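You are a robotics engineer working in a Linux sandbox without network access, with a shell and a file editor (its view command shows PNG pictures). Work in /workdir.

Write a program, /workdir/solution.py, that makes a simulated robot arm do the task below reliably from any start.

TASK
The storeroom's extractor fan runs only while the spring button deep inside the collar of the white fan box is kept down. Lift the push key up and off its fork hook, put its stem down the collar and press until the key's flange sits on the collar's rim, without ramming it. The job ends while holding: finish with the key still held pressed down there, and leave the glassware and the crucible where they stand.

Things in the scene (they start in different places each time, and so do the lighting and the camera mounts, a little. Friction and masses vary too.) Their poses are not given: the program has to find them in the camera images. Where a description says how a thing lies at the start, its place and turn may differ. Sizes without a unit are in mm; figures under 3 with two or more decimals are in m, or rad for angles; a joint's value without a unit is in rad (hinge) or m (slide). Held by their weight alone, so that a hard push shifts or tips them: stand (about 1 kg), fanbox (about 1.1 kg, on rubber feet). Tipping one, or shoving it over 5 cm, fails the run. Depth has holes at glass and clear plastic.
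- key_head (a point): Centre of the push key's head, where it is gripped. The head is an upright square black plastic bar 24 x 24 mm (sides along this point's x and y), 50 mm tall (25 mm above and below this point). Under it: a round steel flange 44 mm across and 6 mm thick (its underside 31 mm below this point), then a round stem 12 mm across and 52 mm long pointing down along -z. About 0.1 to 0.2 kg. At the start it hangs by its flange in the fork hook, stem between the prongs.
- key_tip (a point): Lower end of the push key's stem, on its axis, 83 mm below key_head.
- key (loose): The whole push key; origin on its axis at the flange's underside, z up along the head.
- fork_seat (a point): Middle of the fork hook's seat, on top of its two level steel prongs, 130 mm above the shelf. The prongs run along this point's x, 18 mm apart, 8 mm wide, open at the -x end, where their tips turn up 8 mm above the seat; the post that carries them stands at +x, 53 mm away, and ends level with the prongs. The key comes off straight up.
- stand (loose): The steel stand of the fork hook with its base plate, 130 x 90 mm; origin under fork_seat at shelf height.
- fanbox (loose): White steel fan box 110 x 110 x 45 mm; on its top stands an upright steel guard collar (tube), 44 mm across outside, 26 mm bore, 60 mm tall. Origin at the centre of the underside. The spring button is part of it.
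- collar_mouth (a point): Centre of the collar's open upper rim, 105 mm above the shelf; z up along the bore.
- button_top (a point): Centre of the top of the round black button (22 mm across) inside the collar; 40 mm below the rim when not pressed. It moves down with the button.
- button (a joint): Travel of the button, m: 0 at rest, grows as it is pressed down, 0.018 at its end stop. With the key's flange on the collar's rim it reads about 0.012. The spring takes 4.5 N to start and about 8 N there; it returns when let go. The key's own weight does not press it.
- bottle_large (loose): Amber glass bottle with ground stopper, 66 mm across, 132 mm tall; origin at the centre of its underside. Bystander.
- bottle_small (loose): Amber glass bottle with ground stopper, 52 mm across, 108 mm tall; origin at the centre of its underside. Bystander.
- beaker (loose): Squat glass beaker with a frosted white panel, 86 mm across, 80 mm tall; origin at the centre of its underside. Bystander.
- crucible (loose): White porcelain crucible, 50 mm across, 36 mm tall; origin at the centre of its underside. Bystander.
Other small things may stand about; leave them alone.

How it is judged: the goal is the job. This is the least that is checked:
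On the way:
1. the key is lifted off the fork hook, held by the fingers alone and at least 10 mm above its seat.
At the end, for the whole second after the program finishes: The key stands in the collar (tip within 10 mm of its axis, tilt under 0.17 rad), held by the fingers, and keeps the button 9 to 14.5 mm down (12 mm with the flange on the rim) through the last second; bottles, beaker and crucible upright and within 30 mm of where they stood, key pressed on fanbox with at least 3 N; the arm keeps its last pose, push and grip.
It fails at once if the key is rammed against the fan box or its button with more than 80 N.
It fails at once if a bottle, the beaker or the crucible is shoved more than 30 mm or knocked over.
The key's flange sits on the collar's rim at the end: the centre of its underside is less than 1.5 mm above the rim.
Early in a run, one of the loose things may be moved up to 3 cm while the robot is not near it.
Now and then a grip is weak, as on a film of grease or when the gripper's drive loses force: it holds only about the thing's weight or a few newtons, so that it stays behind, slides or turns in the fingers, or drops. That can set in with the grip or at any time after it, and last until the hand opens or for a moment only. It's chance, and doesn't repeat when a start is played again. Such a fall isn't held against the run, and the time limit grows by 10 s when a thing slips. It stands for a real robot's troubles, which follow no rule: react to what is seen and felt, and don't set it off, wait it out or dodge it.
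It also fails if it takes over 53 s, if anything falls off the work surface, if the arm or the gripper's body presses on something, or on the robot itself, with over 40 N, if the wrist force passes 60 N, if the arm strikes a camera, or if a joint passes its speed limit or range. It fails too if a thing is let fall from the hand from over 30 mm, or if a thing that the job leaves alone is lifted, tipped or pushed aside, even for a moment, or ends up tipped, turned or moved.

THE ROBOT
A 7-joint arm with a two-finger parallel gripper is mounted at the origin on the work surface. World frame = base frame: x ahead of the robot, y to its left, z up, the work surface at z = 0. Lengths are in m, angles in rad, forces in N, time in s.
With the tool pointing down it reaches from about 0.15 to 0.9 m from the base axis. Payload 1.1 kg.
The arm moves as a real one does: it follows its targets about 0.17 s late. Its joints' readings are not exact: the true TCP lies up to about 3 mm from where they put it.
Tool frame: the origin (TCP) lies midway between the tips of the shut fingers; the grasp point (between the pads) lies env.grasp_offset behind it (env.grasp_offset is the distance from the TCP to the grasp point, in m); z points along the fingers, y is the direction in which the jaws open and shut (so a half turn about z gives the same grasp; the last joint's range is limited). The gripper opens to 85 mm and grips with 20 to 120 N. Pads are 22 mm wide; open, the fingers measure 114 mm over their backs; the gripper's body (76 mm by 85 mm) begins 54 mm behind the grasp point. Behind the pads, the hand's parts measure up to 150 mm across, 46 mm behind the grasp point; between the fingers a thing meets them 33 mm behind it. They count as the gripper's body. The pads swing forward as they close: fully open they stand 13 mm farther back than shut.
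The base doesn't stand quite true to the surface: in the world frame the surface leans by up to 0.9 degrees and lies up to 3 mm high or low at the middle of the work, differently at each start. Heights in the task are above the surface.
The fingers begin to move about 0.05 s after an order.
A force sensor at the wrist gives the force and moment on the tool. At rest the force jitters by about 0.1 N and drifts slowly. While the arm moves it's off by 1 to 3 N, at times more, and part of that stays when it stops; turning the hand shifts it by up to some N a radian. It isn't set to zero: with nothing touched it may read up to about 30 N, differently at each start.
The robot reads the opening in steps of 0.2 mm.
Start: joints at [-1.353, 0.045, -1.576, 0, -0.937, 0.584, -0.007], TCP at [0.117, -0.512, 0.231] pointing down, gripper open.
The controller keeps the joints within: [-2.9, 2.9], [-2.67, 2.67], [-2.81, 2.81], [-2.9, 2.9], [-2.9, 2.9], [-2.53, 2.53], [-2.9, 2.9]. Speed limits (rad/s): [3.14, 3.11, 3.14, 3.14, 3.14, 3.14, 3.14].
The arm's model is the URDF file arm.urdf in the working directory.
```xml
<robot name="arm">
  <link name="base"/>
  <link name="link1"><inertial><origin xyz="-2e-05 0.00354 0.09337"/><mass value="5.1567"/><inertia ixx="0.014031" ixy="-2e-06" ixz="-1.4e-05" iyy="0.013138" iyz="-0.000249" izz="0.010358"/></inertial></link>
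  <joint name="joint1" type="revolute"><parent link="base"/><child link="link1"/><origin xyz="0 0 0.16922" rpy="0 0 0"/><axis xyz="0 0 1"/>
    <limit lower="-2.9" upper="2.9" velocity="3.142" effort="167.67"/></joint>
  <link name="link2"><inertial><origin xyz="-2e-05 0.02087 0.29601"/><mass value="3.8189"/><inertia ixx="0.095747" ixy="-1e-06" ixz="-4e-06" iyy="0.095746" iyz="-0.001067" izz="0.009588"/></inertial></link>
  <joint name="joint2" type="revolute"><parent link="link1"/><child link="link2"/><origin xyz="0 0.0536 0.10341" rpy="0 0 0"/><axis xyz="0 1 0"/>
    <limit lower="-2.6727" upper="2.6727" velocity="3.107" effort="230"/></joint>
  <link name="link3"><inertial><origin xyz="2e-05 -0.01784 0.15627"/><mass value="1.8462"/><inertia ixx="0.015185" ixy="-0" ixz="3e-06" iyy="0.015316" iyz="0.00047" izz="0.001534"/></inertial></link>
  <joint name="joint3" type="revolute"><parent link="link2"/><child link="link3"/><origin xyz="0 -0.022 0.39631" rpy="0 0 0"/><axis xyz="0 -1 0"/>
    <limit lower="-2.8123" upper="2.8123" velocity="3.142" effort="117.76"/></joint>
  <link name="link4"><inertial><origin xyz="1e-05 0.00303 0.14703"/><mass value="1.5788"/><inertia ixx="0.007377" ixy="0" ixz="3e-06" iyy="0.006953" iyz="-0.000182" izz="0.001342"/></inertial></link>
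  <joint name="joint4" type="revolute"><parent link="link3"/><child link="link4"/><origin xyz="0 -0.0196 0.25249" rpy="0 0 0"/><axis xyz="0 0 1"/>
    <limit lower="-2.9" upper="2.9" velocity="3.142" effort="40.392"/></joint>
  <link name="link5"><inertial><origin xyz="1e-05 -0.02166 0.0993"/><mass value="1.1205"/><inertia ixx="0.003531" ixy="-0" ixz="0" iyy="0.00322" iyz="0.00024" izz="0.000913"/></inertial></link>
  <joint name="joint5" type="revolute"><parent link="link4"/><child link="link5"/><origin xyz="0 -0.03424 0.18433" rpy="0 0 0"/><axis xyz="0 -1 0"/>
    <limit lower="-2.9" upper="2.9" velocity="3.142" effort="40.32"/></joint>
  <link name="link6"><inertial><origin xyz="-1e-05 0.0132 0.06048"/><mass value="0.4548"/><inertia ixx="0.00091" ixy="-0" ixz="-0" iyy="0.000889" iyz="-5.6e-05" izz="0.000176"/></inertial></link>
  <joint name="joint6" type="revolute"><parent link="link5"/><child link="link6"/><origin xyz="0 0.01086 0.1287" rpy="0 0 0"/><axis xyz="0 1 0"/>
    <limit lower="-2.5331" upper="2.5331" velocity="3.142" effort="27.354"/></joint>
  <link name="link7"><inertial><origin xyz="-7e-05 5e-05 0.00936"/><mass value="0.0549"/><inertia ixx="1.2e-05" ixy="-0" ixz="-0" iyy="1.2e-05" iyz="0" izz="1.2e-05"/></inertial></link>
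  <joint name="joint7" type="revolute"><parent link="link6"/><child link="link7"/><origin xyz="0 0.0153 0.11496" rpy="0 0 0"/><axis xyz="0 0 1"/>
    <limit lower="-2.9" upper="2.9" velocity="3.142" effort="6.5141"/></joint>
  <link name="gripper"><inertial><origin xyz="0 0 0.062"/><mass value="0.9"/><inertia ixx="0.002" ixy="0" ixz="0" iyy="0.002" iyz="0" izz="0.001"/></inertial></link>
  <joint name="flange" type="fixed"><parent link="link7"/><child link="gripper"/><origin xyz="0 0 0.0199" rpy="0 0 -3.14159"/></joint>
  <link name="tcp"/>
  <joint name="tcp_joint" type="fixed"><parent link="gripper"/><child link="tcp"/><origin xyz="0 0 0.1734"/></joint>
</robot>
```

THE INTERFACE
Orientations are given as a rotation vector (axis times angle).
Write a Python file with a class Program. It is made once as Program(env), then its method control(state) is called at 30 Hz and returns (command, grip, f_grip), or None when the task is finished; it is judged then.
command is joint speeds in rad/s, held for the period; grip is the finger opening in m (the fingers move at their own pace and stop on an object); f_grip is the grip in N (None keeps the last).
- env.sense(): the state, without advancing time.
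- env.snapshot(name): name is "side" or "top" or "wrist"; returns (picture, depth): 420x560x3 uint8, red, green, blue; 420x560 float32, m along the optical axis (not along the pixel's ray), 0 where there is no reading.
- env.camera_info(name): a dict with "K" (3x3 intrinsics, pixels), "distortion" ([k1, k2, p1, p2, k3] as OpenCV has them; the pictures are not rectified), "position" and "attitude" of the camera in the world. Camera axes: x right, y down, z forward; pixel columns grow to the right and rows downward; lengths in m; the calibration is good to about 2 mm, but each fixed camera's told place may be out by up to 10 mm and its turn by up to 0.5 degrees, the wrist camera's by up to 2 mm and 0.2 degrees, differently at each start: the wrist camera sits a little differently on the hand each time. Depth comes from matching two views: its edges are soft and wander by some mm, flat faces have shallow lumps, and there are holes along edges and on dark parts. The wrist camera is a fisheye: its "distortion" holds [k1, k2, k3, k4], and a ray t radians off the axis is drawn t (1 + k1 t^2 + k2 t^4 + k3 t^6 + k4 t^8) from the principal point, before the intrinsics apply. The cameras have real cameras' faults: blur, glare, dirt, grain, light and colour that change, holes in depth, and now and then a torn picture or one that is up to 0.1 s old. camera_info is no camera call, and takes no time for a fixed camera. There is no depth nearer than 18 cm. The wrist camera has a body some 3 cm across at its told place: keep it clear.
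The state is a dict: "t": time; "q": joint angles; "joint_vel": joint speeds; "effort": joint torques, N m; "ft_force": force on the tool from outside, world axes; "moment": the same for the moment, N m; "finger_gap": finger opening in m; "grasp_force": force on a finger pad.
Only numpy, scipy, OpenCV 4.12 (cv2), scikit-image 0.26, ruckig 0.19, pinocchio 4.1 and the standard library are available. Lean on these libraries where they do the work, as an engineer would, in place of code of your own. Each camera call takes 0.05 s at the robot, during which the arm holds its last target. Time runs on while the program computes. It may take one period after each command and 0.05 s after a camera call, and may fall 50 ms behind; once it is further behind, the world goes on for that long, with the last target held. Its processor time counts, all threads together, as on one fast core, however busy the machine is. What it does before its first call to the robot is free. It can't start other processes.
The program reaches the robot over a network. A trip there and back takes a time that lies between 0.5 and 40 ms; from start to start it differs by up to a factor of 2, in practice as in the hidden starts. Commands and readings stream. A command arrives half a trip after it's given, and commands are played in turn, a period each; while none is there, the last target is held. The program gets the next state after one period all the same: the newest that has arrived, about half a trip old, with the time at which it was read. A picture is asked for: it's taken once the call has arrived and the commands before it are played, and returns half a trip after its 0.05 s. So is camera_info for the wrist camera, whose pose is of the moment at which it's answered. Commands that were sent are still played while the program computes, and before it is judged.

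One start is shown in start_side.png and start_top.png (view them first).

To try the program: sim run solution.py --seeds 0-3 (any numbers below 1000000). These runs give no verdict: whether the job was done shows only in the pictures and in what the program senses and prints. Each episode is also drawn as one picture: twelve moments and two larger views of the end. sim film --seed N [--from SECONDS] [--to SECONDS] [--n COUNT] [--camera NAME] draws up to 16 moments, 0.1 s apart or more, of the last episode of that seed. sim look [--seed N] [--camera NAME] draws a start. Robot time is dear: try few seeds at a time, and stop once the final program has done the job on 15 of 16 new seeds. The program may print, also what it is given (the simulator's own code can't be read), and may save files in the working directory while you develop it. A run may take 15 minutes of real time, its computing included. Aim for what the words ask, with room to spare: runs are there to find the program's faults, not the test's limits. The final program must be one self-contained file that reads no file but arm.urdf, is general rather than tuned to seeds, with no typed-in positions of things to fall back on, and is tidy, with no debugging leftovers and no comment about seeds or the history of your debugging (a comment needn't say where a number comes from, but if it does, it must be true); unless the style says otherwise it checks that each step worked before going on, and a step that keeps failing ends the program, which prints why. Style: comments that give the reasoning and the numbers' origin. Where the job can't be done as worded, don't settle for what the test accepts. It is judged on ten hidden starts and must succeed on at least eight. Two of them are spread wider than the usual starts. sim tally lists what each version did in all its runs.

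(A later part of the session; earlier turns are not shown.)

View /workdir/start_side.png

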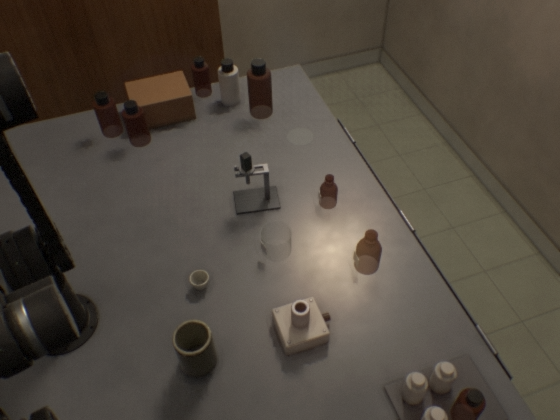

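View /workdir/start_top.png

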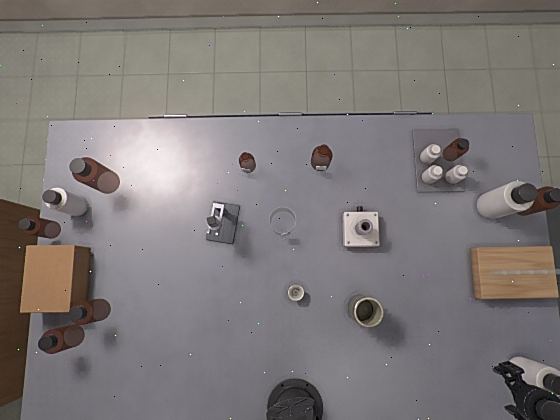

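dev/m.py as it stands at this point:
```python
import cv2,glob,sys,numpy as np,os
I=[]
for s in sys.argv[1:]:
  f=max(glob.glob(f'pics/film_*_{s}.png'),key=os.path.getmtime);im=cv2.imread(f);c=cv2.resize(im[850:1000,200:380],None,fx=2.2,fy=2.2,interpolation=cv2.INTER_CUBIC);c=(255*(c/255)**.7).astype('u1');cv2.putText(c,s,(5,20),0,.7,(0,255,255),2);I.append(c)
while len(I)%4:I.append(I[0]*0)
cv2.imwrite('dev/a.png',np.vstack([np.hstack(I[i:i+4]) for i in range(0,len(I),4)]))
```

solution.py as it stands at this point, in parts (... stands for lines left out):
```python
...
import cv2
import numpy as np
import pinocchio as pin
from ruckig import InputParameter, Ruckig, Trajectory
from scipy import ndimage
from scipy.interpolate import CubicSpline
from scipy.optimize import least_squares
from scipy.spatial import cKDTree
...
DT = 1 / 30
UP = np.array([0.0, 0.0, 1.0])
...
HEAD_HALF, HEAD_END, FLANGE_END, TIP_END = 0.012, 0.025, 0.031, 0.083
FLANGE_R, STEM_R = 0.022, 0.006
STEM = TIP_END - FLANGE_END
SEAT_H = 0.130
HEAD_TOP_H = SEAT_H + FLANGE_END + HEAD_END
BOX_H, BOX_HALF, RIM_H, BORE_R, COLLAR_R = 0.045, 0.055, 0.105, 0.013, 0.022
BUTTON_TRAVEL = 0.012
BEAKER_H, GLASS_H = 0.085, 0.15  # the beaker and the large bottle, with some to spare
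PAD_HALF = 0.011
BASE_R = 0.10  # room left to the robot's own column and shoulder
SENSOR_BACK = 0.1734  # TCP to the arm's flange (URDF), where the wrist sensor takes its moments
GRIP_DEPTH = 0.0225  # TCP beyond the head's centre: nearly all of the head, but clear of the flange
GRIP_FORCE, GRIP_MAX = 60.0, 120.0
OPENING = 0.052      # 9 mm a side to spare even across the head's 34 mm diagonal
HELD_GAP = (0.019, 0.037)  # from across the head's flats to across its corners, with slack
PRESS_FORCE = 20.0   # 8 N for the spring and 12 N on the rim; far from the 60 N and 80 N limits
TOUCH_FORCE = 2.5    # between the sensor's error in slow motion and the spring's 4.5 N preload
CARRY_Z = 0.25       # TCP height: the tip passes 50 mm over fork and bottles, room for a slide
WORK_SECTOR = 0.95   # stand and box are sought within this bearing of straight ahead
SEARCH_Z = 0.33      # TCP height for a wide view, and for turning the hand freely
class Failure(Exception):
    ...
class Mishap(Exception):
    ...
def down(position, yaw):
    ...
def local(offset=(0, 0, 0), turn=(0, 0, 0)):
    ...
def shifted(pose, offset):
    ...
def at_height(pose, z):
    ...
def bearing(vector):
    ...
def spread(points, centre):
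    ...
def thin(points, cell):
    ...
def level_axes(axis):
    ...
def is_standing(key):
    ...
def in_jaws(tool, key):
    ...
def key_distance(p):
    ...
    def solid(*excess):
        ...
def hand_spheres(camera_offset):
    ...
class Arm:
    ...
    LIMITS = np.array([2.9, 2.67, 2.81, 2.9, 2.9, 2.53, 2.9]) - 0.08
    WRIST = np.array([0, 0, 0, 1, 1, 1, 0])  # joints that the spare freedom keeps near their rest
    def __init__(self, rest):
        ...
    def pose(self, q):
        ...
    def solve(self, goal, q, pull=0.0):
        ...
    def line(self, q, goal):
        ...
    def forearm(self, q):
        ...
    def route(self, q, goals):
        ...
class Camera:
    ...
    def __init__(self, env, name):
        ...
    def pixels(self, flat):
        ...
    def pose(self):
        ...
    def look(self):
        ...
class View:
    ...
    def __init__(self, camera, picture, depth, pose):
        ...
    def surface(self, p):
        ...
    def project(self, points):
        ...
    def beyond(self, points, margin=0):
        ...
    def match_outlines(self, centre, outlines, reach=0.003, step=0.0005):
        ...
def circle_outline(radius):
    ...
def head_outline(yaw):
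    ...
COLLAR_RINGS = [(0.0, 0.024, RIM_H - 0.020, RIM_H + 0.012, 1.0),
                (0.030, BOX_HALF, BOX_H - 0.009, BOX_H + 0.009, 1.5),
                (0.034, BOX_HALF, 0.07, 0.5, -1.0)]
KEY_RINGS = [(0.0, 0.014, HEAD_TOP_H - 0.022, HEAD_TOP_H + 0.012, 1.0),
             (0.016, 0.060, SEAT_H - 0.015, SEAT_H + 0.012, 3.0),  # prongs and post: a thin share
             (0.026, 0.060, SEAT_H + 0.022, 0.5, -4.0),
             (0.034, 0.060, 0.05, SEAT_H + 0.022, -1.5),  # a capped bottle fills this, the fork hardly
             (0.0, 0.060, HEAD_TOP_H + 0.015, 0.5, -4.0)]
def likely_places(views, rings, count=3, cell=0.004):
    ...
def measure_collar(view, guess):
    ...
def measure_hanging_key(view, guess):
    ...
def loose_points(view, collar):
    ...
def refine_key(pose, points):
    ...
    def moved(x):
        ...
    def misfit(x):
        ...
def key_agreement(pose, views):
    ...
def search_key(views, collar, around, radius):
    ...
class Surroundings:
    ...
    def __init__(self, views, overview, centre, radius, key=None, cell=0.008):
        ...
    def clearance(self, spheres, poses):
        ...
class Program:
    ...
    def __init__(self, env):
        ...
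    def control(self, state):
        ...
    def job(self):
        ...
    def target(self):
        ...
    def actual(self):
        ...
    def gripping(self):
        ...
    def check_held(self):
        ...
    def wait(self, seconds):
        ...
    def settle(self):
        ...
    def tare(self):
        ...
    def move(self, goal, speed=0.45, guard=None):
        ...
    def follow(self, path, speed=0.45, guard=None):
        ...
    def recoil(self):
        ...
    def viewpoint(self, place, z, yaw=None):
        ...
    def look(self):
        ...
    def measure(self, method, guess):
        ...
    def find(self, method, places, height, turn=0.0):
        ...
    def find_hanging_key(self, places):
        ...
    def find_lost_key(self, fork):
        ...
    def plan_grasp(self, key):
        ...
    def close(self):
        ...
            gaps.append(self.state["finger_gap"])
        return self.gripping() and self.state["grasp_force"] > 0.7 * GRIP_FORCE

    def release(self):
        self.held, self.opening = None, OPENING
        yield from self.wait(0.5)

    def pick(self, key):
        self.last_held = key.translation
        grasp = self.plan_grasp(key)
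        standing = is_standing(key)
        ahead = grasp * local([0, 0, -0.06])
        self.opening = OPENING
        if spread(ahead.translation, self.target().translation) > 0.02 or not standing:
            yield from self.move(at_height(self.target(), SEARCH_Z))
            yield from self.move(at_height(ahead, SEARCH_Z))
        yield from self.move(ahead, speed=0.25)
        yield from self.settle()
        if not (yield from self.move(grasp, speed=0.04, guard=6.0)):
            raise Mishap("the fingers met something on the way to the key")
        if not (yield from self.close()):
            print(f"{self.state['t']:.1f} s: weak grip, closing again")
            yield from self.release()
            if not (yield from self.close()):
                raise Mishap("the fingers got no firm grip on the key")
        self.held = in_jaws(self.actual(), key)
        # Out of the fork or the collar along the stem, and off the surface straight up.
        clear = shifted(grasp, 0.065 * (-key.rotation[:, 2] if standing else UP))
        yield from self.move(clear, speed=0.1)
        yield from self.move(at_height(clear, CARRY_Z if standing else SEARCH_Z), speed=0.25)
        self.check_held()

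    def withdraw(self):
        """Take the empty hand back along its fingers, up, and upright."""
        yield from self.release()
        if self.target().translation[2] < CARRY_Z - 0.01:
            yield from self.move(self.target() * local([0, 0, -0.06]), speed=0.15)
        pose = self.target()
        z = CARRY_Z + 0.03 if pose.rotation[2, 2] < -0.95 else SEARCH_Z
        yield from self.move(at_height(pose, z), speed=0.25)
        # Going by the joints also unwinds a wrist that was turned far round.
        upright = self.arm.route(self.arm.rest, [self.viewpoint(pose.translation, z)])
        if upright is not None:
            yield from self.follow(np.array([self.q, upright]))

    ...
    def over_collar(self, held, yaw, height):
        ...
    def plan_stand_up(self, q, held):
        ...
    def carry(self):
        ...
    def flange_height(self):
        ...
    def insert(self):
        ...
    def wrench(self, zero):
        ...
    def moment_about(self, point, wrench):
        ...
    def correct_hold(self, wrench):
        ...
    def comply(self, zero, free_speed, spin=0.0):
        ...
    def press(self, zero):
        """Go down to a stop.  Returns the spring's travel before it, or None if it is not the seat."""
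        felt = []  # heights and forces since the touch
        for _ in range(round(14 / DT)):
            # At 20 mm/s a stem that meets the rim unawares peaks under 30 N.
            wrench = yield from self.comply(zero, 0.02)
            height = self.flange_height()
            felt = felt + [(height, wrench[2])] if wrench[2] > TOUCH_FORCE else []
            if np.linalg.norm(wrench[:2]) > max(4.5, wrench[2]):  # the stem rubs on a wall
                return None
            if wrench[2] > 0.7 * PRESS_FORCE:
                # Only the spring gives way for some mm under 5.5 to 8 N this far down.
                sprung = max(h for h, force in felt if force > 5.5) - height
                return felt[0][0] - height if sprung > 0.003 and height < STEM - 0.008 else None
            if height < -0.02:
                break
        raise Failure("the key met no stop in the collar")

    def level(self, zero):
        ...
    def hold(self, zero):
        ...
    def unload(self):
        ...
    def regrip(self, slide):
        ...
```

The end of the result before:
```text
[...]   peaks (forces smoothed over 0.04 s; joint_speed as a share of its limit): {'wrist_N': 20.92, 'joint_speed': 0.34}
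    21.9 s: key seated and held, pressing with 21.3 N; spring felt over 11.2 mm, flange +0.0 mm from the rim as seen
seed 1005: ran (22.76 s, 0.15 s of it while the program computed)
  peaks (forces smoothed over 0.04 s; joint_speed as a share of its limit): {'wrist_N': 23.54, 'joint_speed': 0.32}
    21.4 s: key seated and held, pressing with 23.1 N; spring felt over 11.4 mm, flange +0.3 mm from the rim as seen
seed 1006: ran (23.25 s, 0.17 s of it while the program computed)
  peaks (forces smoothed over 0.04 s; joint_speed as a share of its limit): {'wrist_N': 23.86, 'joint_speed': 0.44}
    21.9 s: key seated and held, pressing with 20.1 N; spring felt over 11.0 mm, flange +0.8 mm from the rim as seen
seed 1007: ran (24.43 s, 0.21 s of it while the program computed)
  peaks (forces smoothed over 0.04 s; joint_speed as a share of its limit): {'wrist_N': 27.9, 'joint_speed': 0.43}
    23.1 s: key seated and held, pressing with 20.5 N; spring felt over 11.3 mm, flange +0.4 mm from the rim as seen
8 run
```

```bash
cd /workdir; python3 - <<'E'
s=open('solution.py').read()
s=s.replace("""        felt = []  # heights and forces since the touch
""","""        felt = []  # heights and forces since the touch
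        free = self.flange_height()  # the last height before it
""")
s=s.replace("""            felt = felt + [(height, wrench[2])] if wrench[2] > TOUCH_FORCE else []
""","""            if wrench[2] > TOUCH_FORCE:
                felt.append((height, wrench[2]))
            else:
                felt, free = [], height
""")
s=s.replace("""                return felt[0][0] - height if sprung > 0.003 and height < STEM - 0.008 else None
""","""                touch = (free + felt[0][0]) / 2
                return touch - height if sprung > 0.003 and height < STEM - 0.008 else None
""")
s=s.replace("""        yield from self.release()
        yield from self.move(shifted(self.target(), -slide""","""        yield from self.release()
        yield from self.move(shifted(self.target(), -slide""")
s=s.replace('''    def pick(self, key):
''','''    def pick(self, key):
        """Grip the key by its head and lift it to carrying height."""
''')
open('solution.py','w').write(s)
E
sim run solution.py --seeds 2000-2015 | grep -v -e drawn -e printed; python3 dev/m.py $(seq 2000 2015)
```

View /workdir/dev/a.png

```text
seed 2000: ran (24.72 s, 0.23 s of it while the program computed)
  peaks (forces smoothed over 0.04 s; joint_speed as a share of its limit): {'wrist_N': 19.04, 'joint_speed': 0.44}
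    23.4 s: key seated and held, pressing with 20.1 N; spring felt over 11.4 mm, flange -0.2 mm from the rim as seen
seed 2001: ran (25.3 s, 0.17 s of it while the program computed)
  peaks (forces smoothed over 0.04 s; joint_speed as a share of its limit): {'wrist_N': 27.74, 'joint_speed': 0.41}
    24.0 s: key seated and held, pressing with 19.5 N; spring felt over 11.1 mm, flange +2.3 mm from the rim as seen
seed 2002: ran (24.0 s, 0.23 s of it while the program computed)
  peaks (forces smoothed over 0.04 s; joint_speed as a share of its limit): {'wrist_N': 20.43, 'joint_speed': 0.44}
    22.7 s: key seated and held, pressing with 20.7 N; spring felt over 11.5 mm, flange +1.1 mm from the rim as seen
seed 2003: ran (24.95 s, 0.23 s of it while the program computed)
  peaks (forces smoothed over 0.04 s; joint_speed as a share of its limit): {'wrist_N': 17.93, 'joint_speed': 0.44}
    23.6 s: key seated and held, pressing with 19.1 N; spring felt over 11.6 mm, flange +0.7 mm from the rim as seen
seed 2004: ran (24.7 s, 0.16 s of it while the program computed)
  peaks (forces smoothed over 0.04 s; joint_speed as a share of its limit): {'wrist_N': 20.69, 'joint_speed': 0.38}
    23.4 s: key seated and held, pressing with 21.5 N; spring felt over 11.5 mm, flange -0.0 mm from the rim as seen
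seed 2005: ran (22.9 s, 0.12 s of it while the program computed)
  peaks (forces smoothed over 0.04 s; joint_speed as a share of its limit): {'wrist_N': 19.68, 'joint_speed': 0.36}
    21.6 s: key seated and held, pressing with 20.3 N; spring felt over 11.3 mm, flange +5.0 mm from the rim as seen
seed 2006: ran (22.7 s, 0.17 s of it while the program computed)
  peaks (forces smoothed over 0.04 s; joint_speed as a share of its limit): {'wrist_N': 20.76, 'joint_speed': 0.36}
    21.4 s: key seated and held, pressing with 21.8 N; spring felt over 11.6 mm, flange +0.9 mm from the rim as seen
seed 2007: ran (23.28 s, 0.16 s of it while the program computed)
  peaks (forces smoothed over 0.04 s; joint_speed as a share of its limit): {'wrist_N': 20.93, 'joint_speed': 0.44}
    22.0 s: key seated and held, pressing with 21.8 N; spring felt over 11.6 mm, flange +0.1 mm from the rim as seen
seed 2008: ran (24.19 s, 0.16 s of it while the program computed)
  peaks (forces smoothed over 0.04 s; joint_speed as a share of its limit): {'wrist_N': 20.7, 'joint_speed': 0.38}
    22.9 s: key seated and held, pressing with 21.5 N; spring felt over 11.4 mm, flange +0.8 mm from the rim as seen
seed 2009: ran (32.02 s, 0.16 s of it while the program computed)
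  peaks (forces smoothed over 0.04 s; joint_speed as a share of its limit): {'wrist_N': 22.02, 'joint_speed': 0.33}
    11.2 s: the key slipped out of the fingers
    30.7 s: key seated and held, pressing with 21.1 N; spring felt over 13.7 mm, flange -1.8 mm from the rim as seen
seed 2010: ran (24.02 s, 0.17 s of it while the program computed)
  peaks (forces smoothed over 0.04 s; joint_speed as a share of its limit): {'wrist_N': 19.46, 'joint_speed': 0.35}
    22.7 s: key seated and held, pressing with 20.2 N; spring felt over 11.8 mm, flange -0.4 mm from the rim as seen
seed 2011: ran (34.12 s, 0.15 s of it while the program computed)
  peaks (forces smoothed over 0.04 s; joint_speed as a share of its limit): {'wrist_N': 19.91, 'joint_speed': 0.44}
    12.6 s: the key slipped out of the fingers
    32.8 s: key seated and held, pressing with 21.3 N; spring felt over 11.5 mm, flange +0.6 mm from the rim as seen
seed 2012: ran (24.11 s, 0.14 s of it while the program computed)
  peaks (forces smoothed over 0.04 s; joint_speed as a share of its limit): {'wrist_N': 18.65, 'joint_speed': 0.37}
    22.8 s: key seated and held, pressing with 19.8 N; spring felt over 11.6 mm, flange +0.3 mm from the rim as seen
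seed 2013: ran (24.02 s, 0.14 s of it while the program computed)
  peaks (forces smoothed over 0.04 s; joint_speed as a share of its limit): {'wrist_N': 30.45, 'joint_speed': 0.44}
    22.7 s: key seated and held, pressing with 20.0 N; spring felt over 11.3 mm, flange +0.3 mm from the rim as seen
seed 2014: ran (24.57 s, 0.16 s of it while the program computed)
  peaks (forces smoothed over 0.04 s; joint_speed as a share of its limit): {'wrist_N': 29.23, 'joint_speed': 0.38}
    23.2 s: key seated and held, pressing with 21.9 N; spring felt over 11.3 mm, flange +0.3 mm from the rim as seen
seed 2015: ran (23.86 s, 0.14 s of it while the program computed)
  peaks (forces smoothed over 0.04 s; joint_speed as a share of its limit): {'wrist_N': 21.71, 'joint_speed': 0.38}
    22.5 s: key seated and held, pressing with 22.4 N; spring felt over 11.7 mm, flange +0.2 mm from the rim as seen
16 run
```

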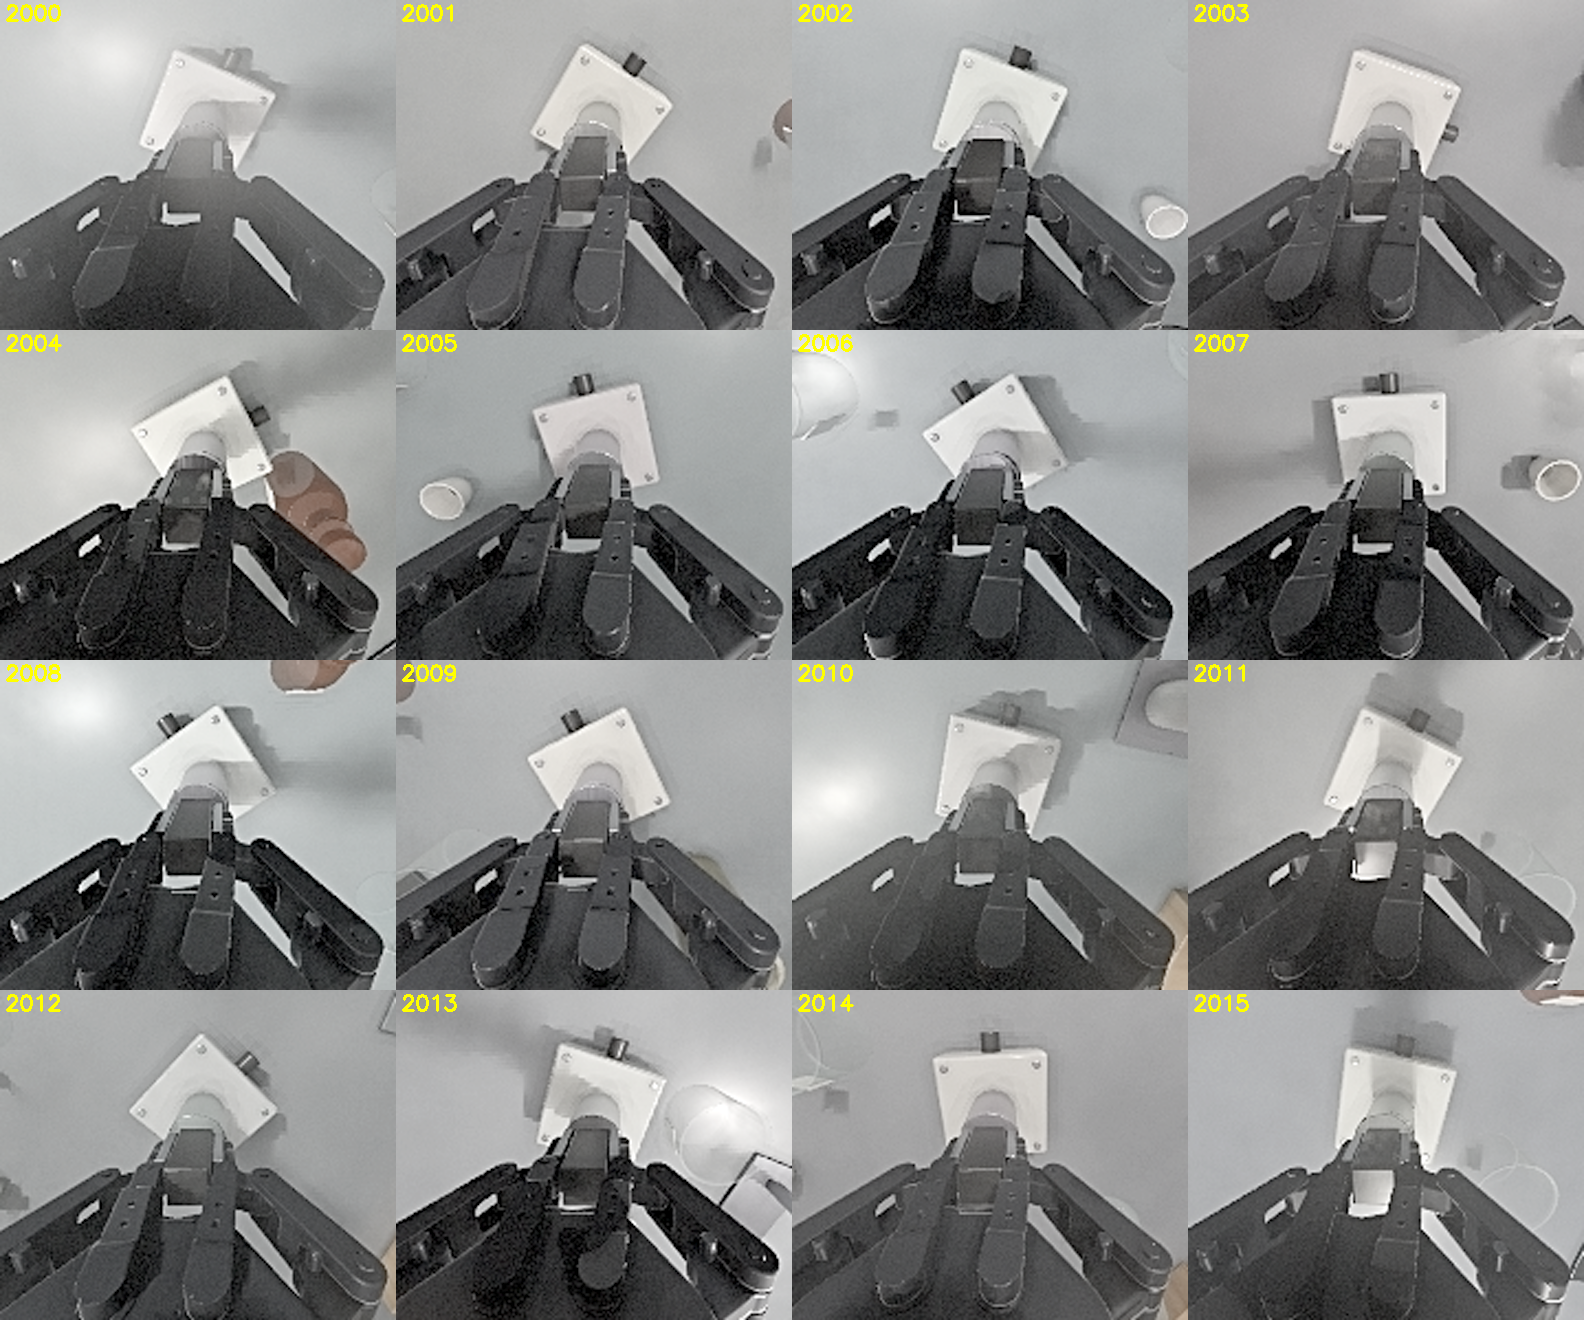

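```bash
cd /workdir; python3 - <<'E'
import cv2,glob,numpy as np,os
R=[]
for s in range(2000,2016):
  im=cv2.imread(max(glob.glob(f'pics/film_*_{s}.png'),key=os.path.getmtime));a=im[40:225,70:290];b=im[490:675,970:1190];c=np.hstack([a,b]);c=(255*(c/255)**.7).astype('u1');cv2.putText(c,str(s),(5,20),0,.6,(0,255,255),2);R.append(c)
cv2.imwrite('dev/b.png',np.vstack([np.hstack(R[i:i+4]) for i in range(0,16,4)]))
E
sim film --seed 2009 --from 8.5 --to 20 --n 12 --camera wrist; sim film --seed 2005 --from 8 --to 22.8 --n 12 --camera wrist; sim tally; python3 -m pyflakes solution.py 2>&1 | head; grep -n -i -e seed -e debug solution.py
```

View /workdir/dev/b.png

```text
picture: /workdir/pics/part_0_2009.png
picture: /workdir/pics/part_1_2005.png
versions 1-4: 19 runs
version 5, dev/run.py: 4 runs, on seeds 11,18-20; peak wrist force 34 N, highest fall 0 mm, largest shift of a thing to be left alone 0 mm
version 6, dev/run.py: 4 runs, on seeds 21-24; peak wrist force 10 N, highest fall 168 mm, largest shift of a thing to be left alone 116 mm
version 7, dev/run.py: 4 runs, on seeds 21-24; peak wrist force 10 N, highest fall 151 mm, largest shift of a thing to be left alone 100 mm
version 8, dev/run.py: 4 runs, on seeds 21-22,25-26; peak wrist force 19 N, highest fall 168 mm, largest shift of a thing to be left alone 40 mm
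version 9, dev/run.py: 2 runs, on seeds 27-28; peak wrist force 30 N, highest fall 22 mm, largest shift of a thing to be left alone 0 mm
version 10, dev/run.py: 2 runs, on seeds 29-30; peak wrist force 23 N, highest fall 0 mm, largest shift of a thing to be left alone 0 mm
version 11, dev/run.py: 2 runs, on seeds 31-32; peak wrist force 33 N, highest fall 30 mm, largest shift of a thing to be left alone 0 mm
version 12, dev/run.py: 2 runs, on seeds 4-5; peak wrist force 30 N, highest fall 0 mm, largest shift of a thing to be left alone 0 mm
version 13, dev/run.py: 2 runs, on seeds 31-32; peak wrist force 31 N, highest fall 49 mm, largest shift of a thing to be left alone 0 mm
version 14, dev/run.py: 2 runs, on seeds 4-5; peak wrist force 31 N, highest fall 0 mm, largest shift of a thing to be left alone 0 mm
version 15, solution.py: 8 runs, on seeds 1000-1007; peak wrist force 30 N, highest fall 0 mm, largest shift of a thing to be left alone 0 mm
version 16, solution.py as it stands: 16 runs, on seeds 2000-2015; peak wrist force 30 N, highest fall 0 mm, largest shift of a thing to be left alone 0 mm
```

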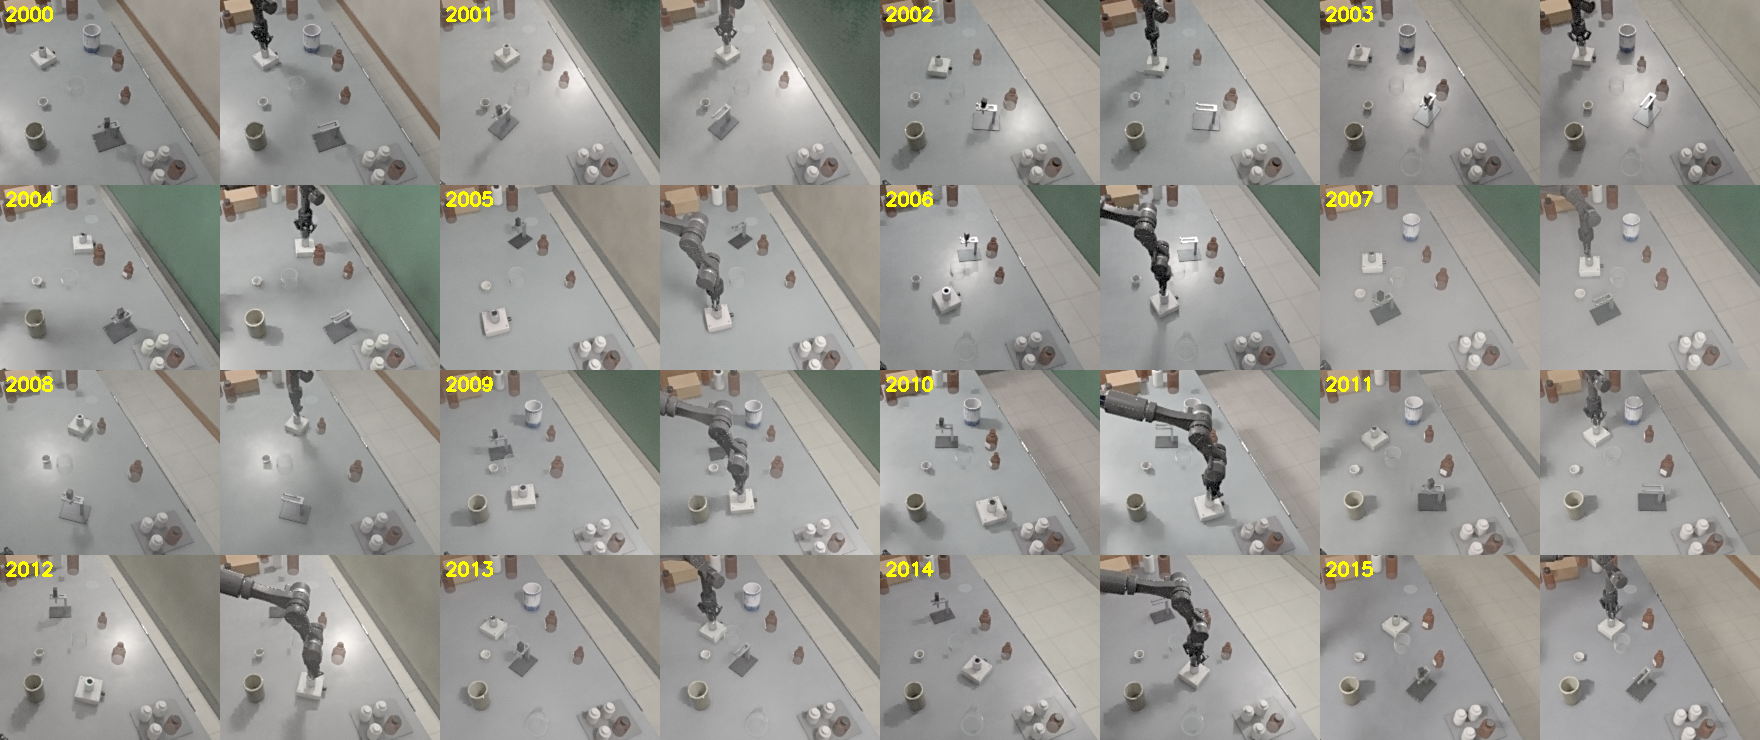

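View /workdir/pics/part_0_2009.png

View /workdir/pics/part_1_2005.png

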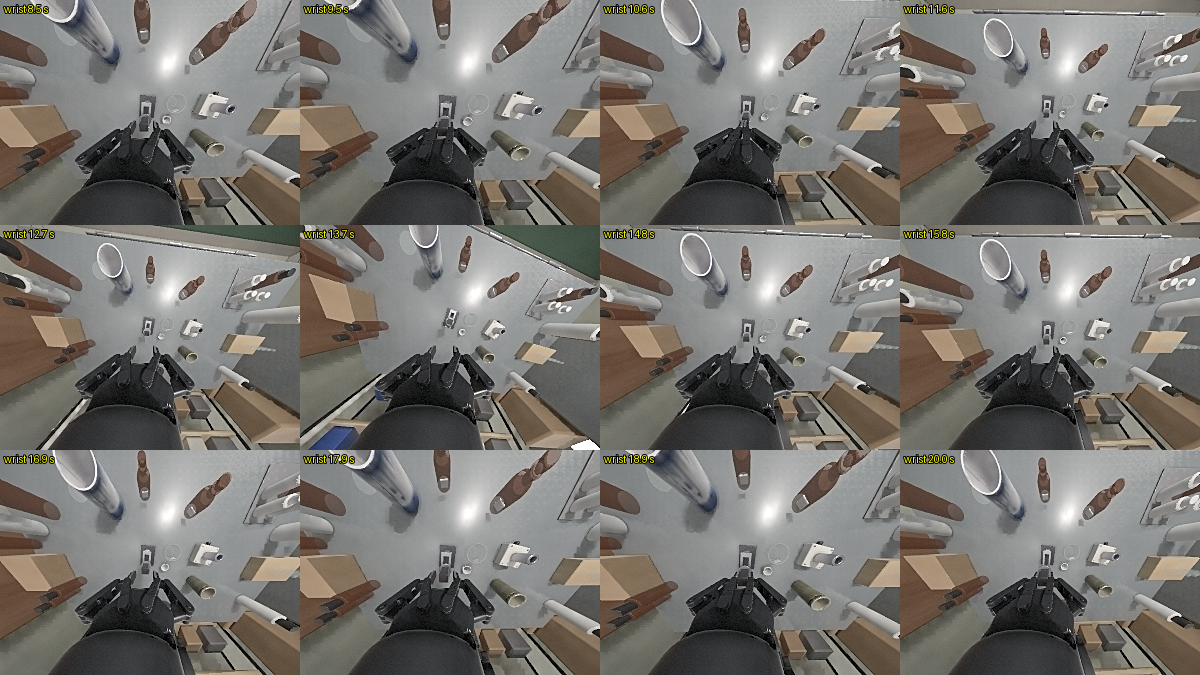

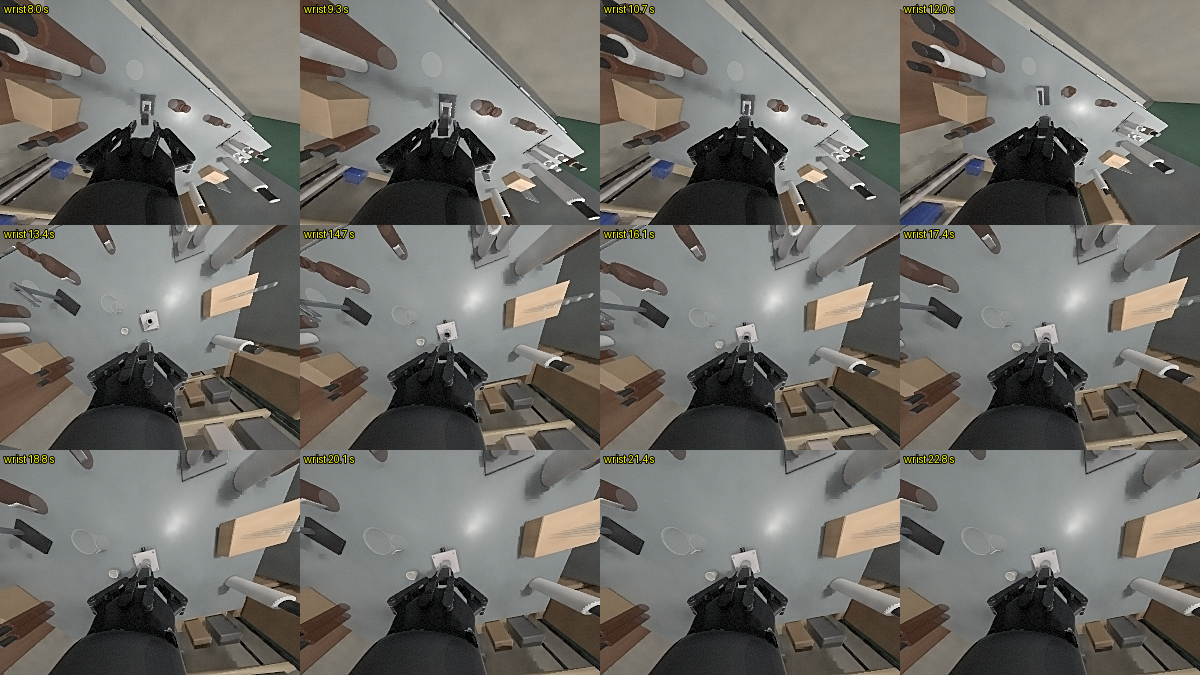

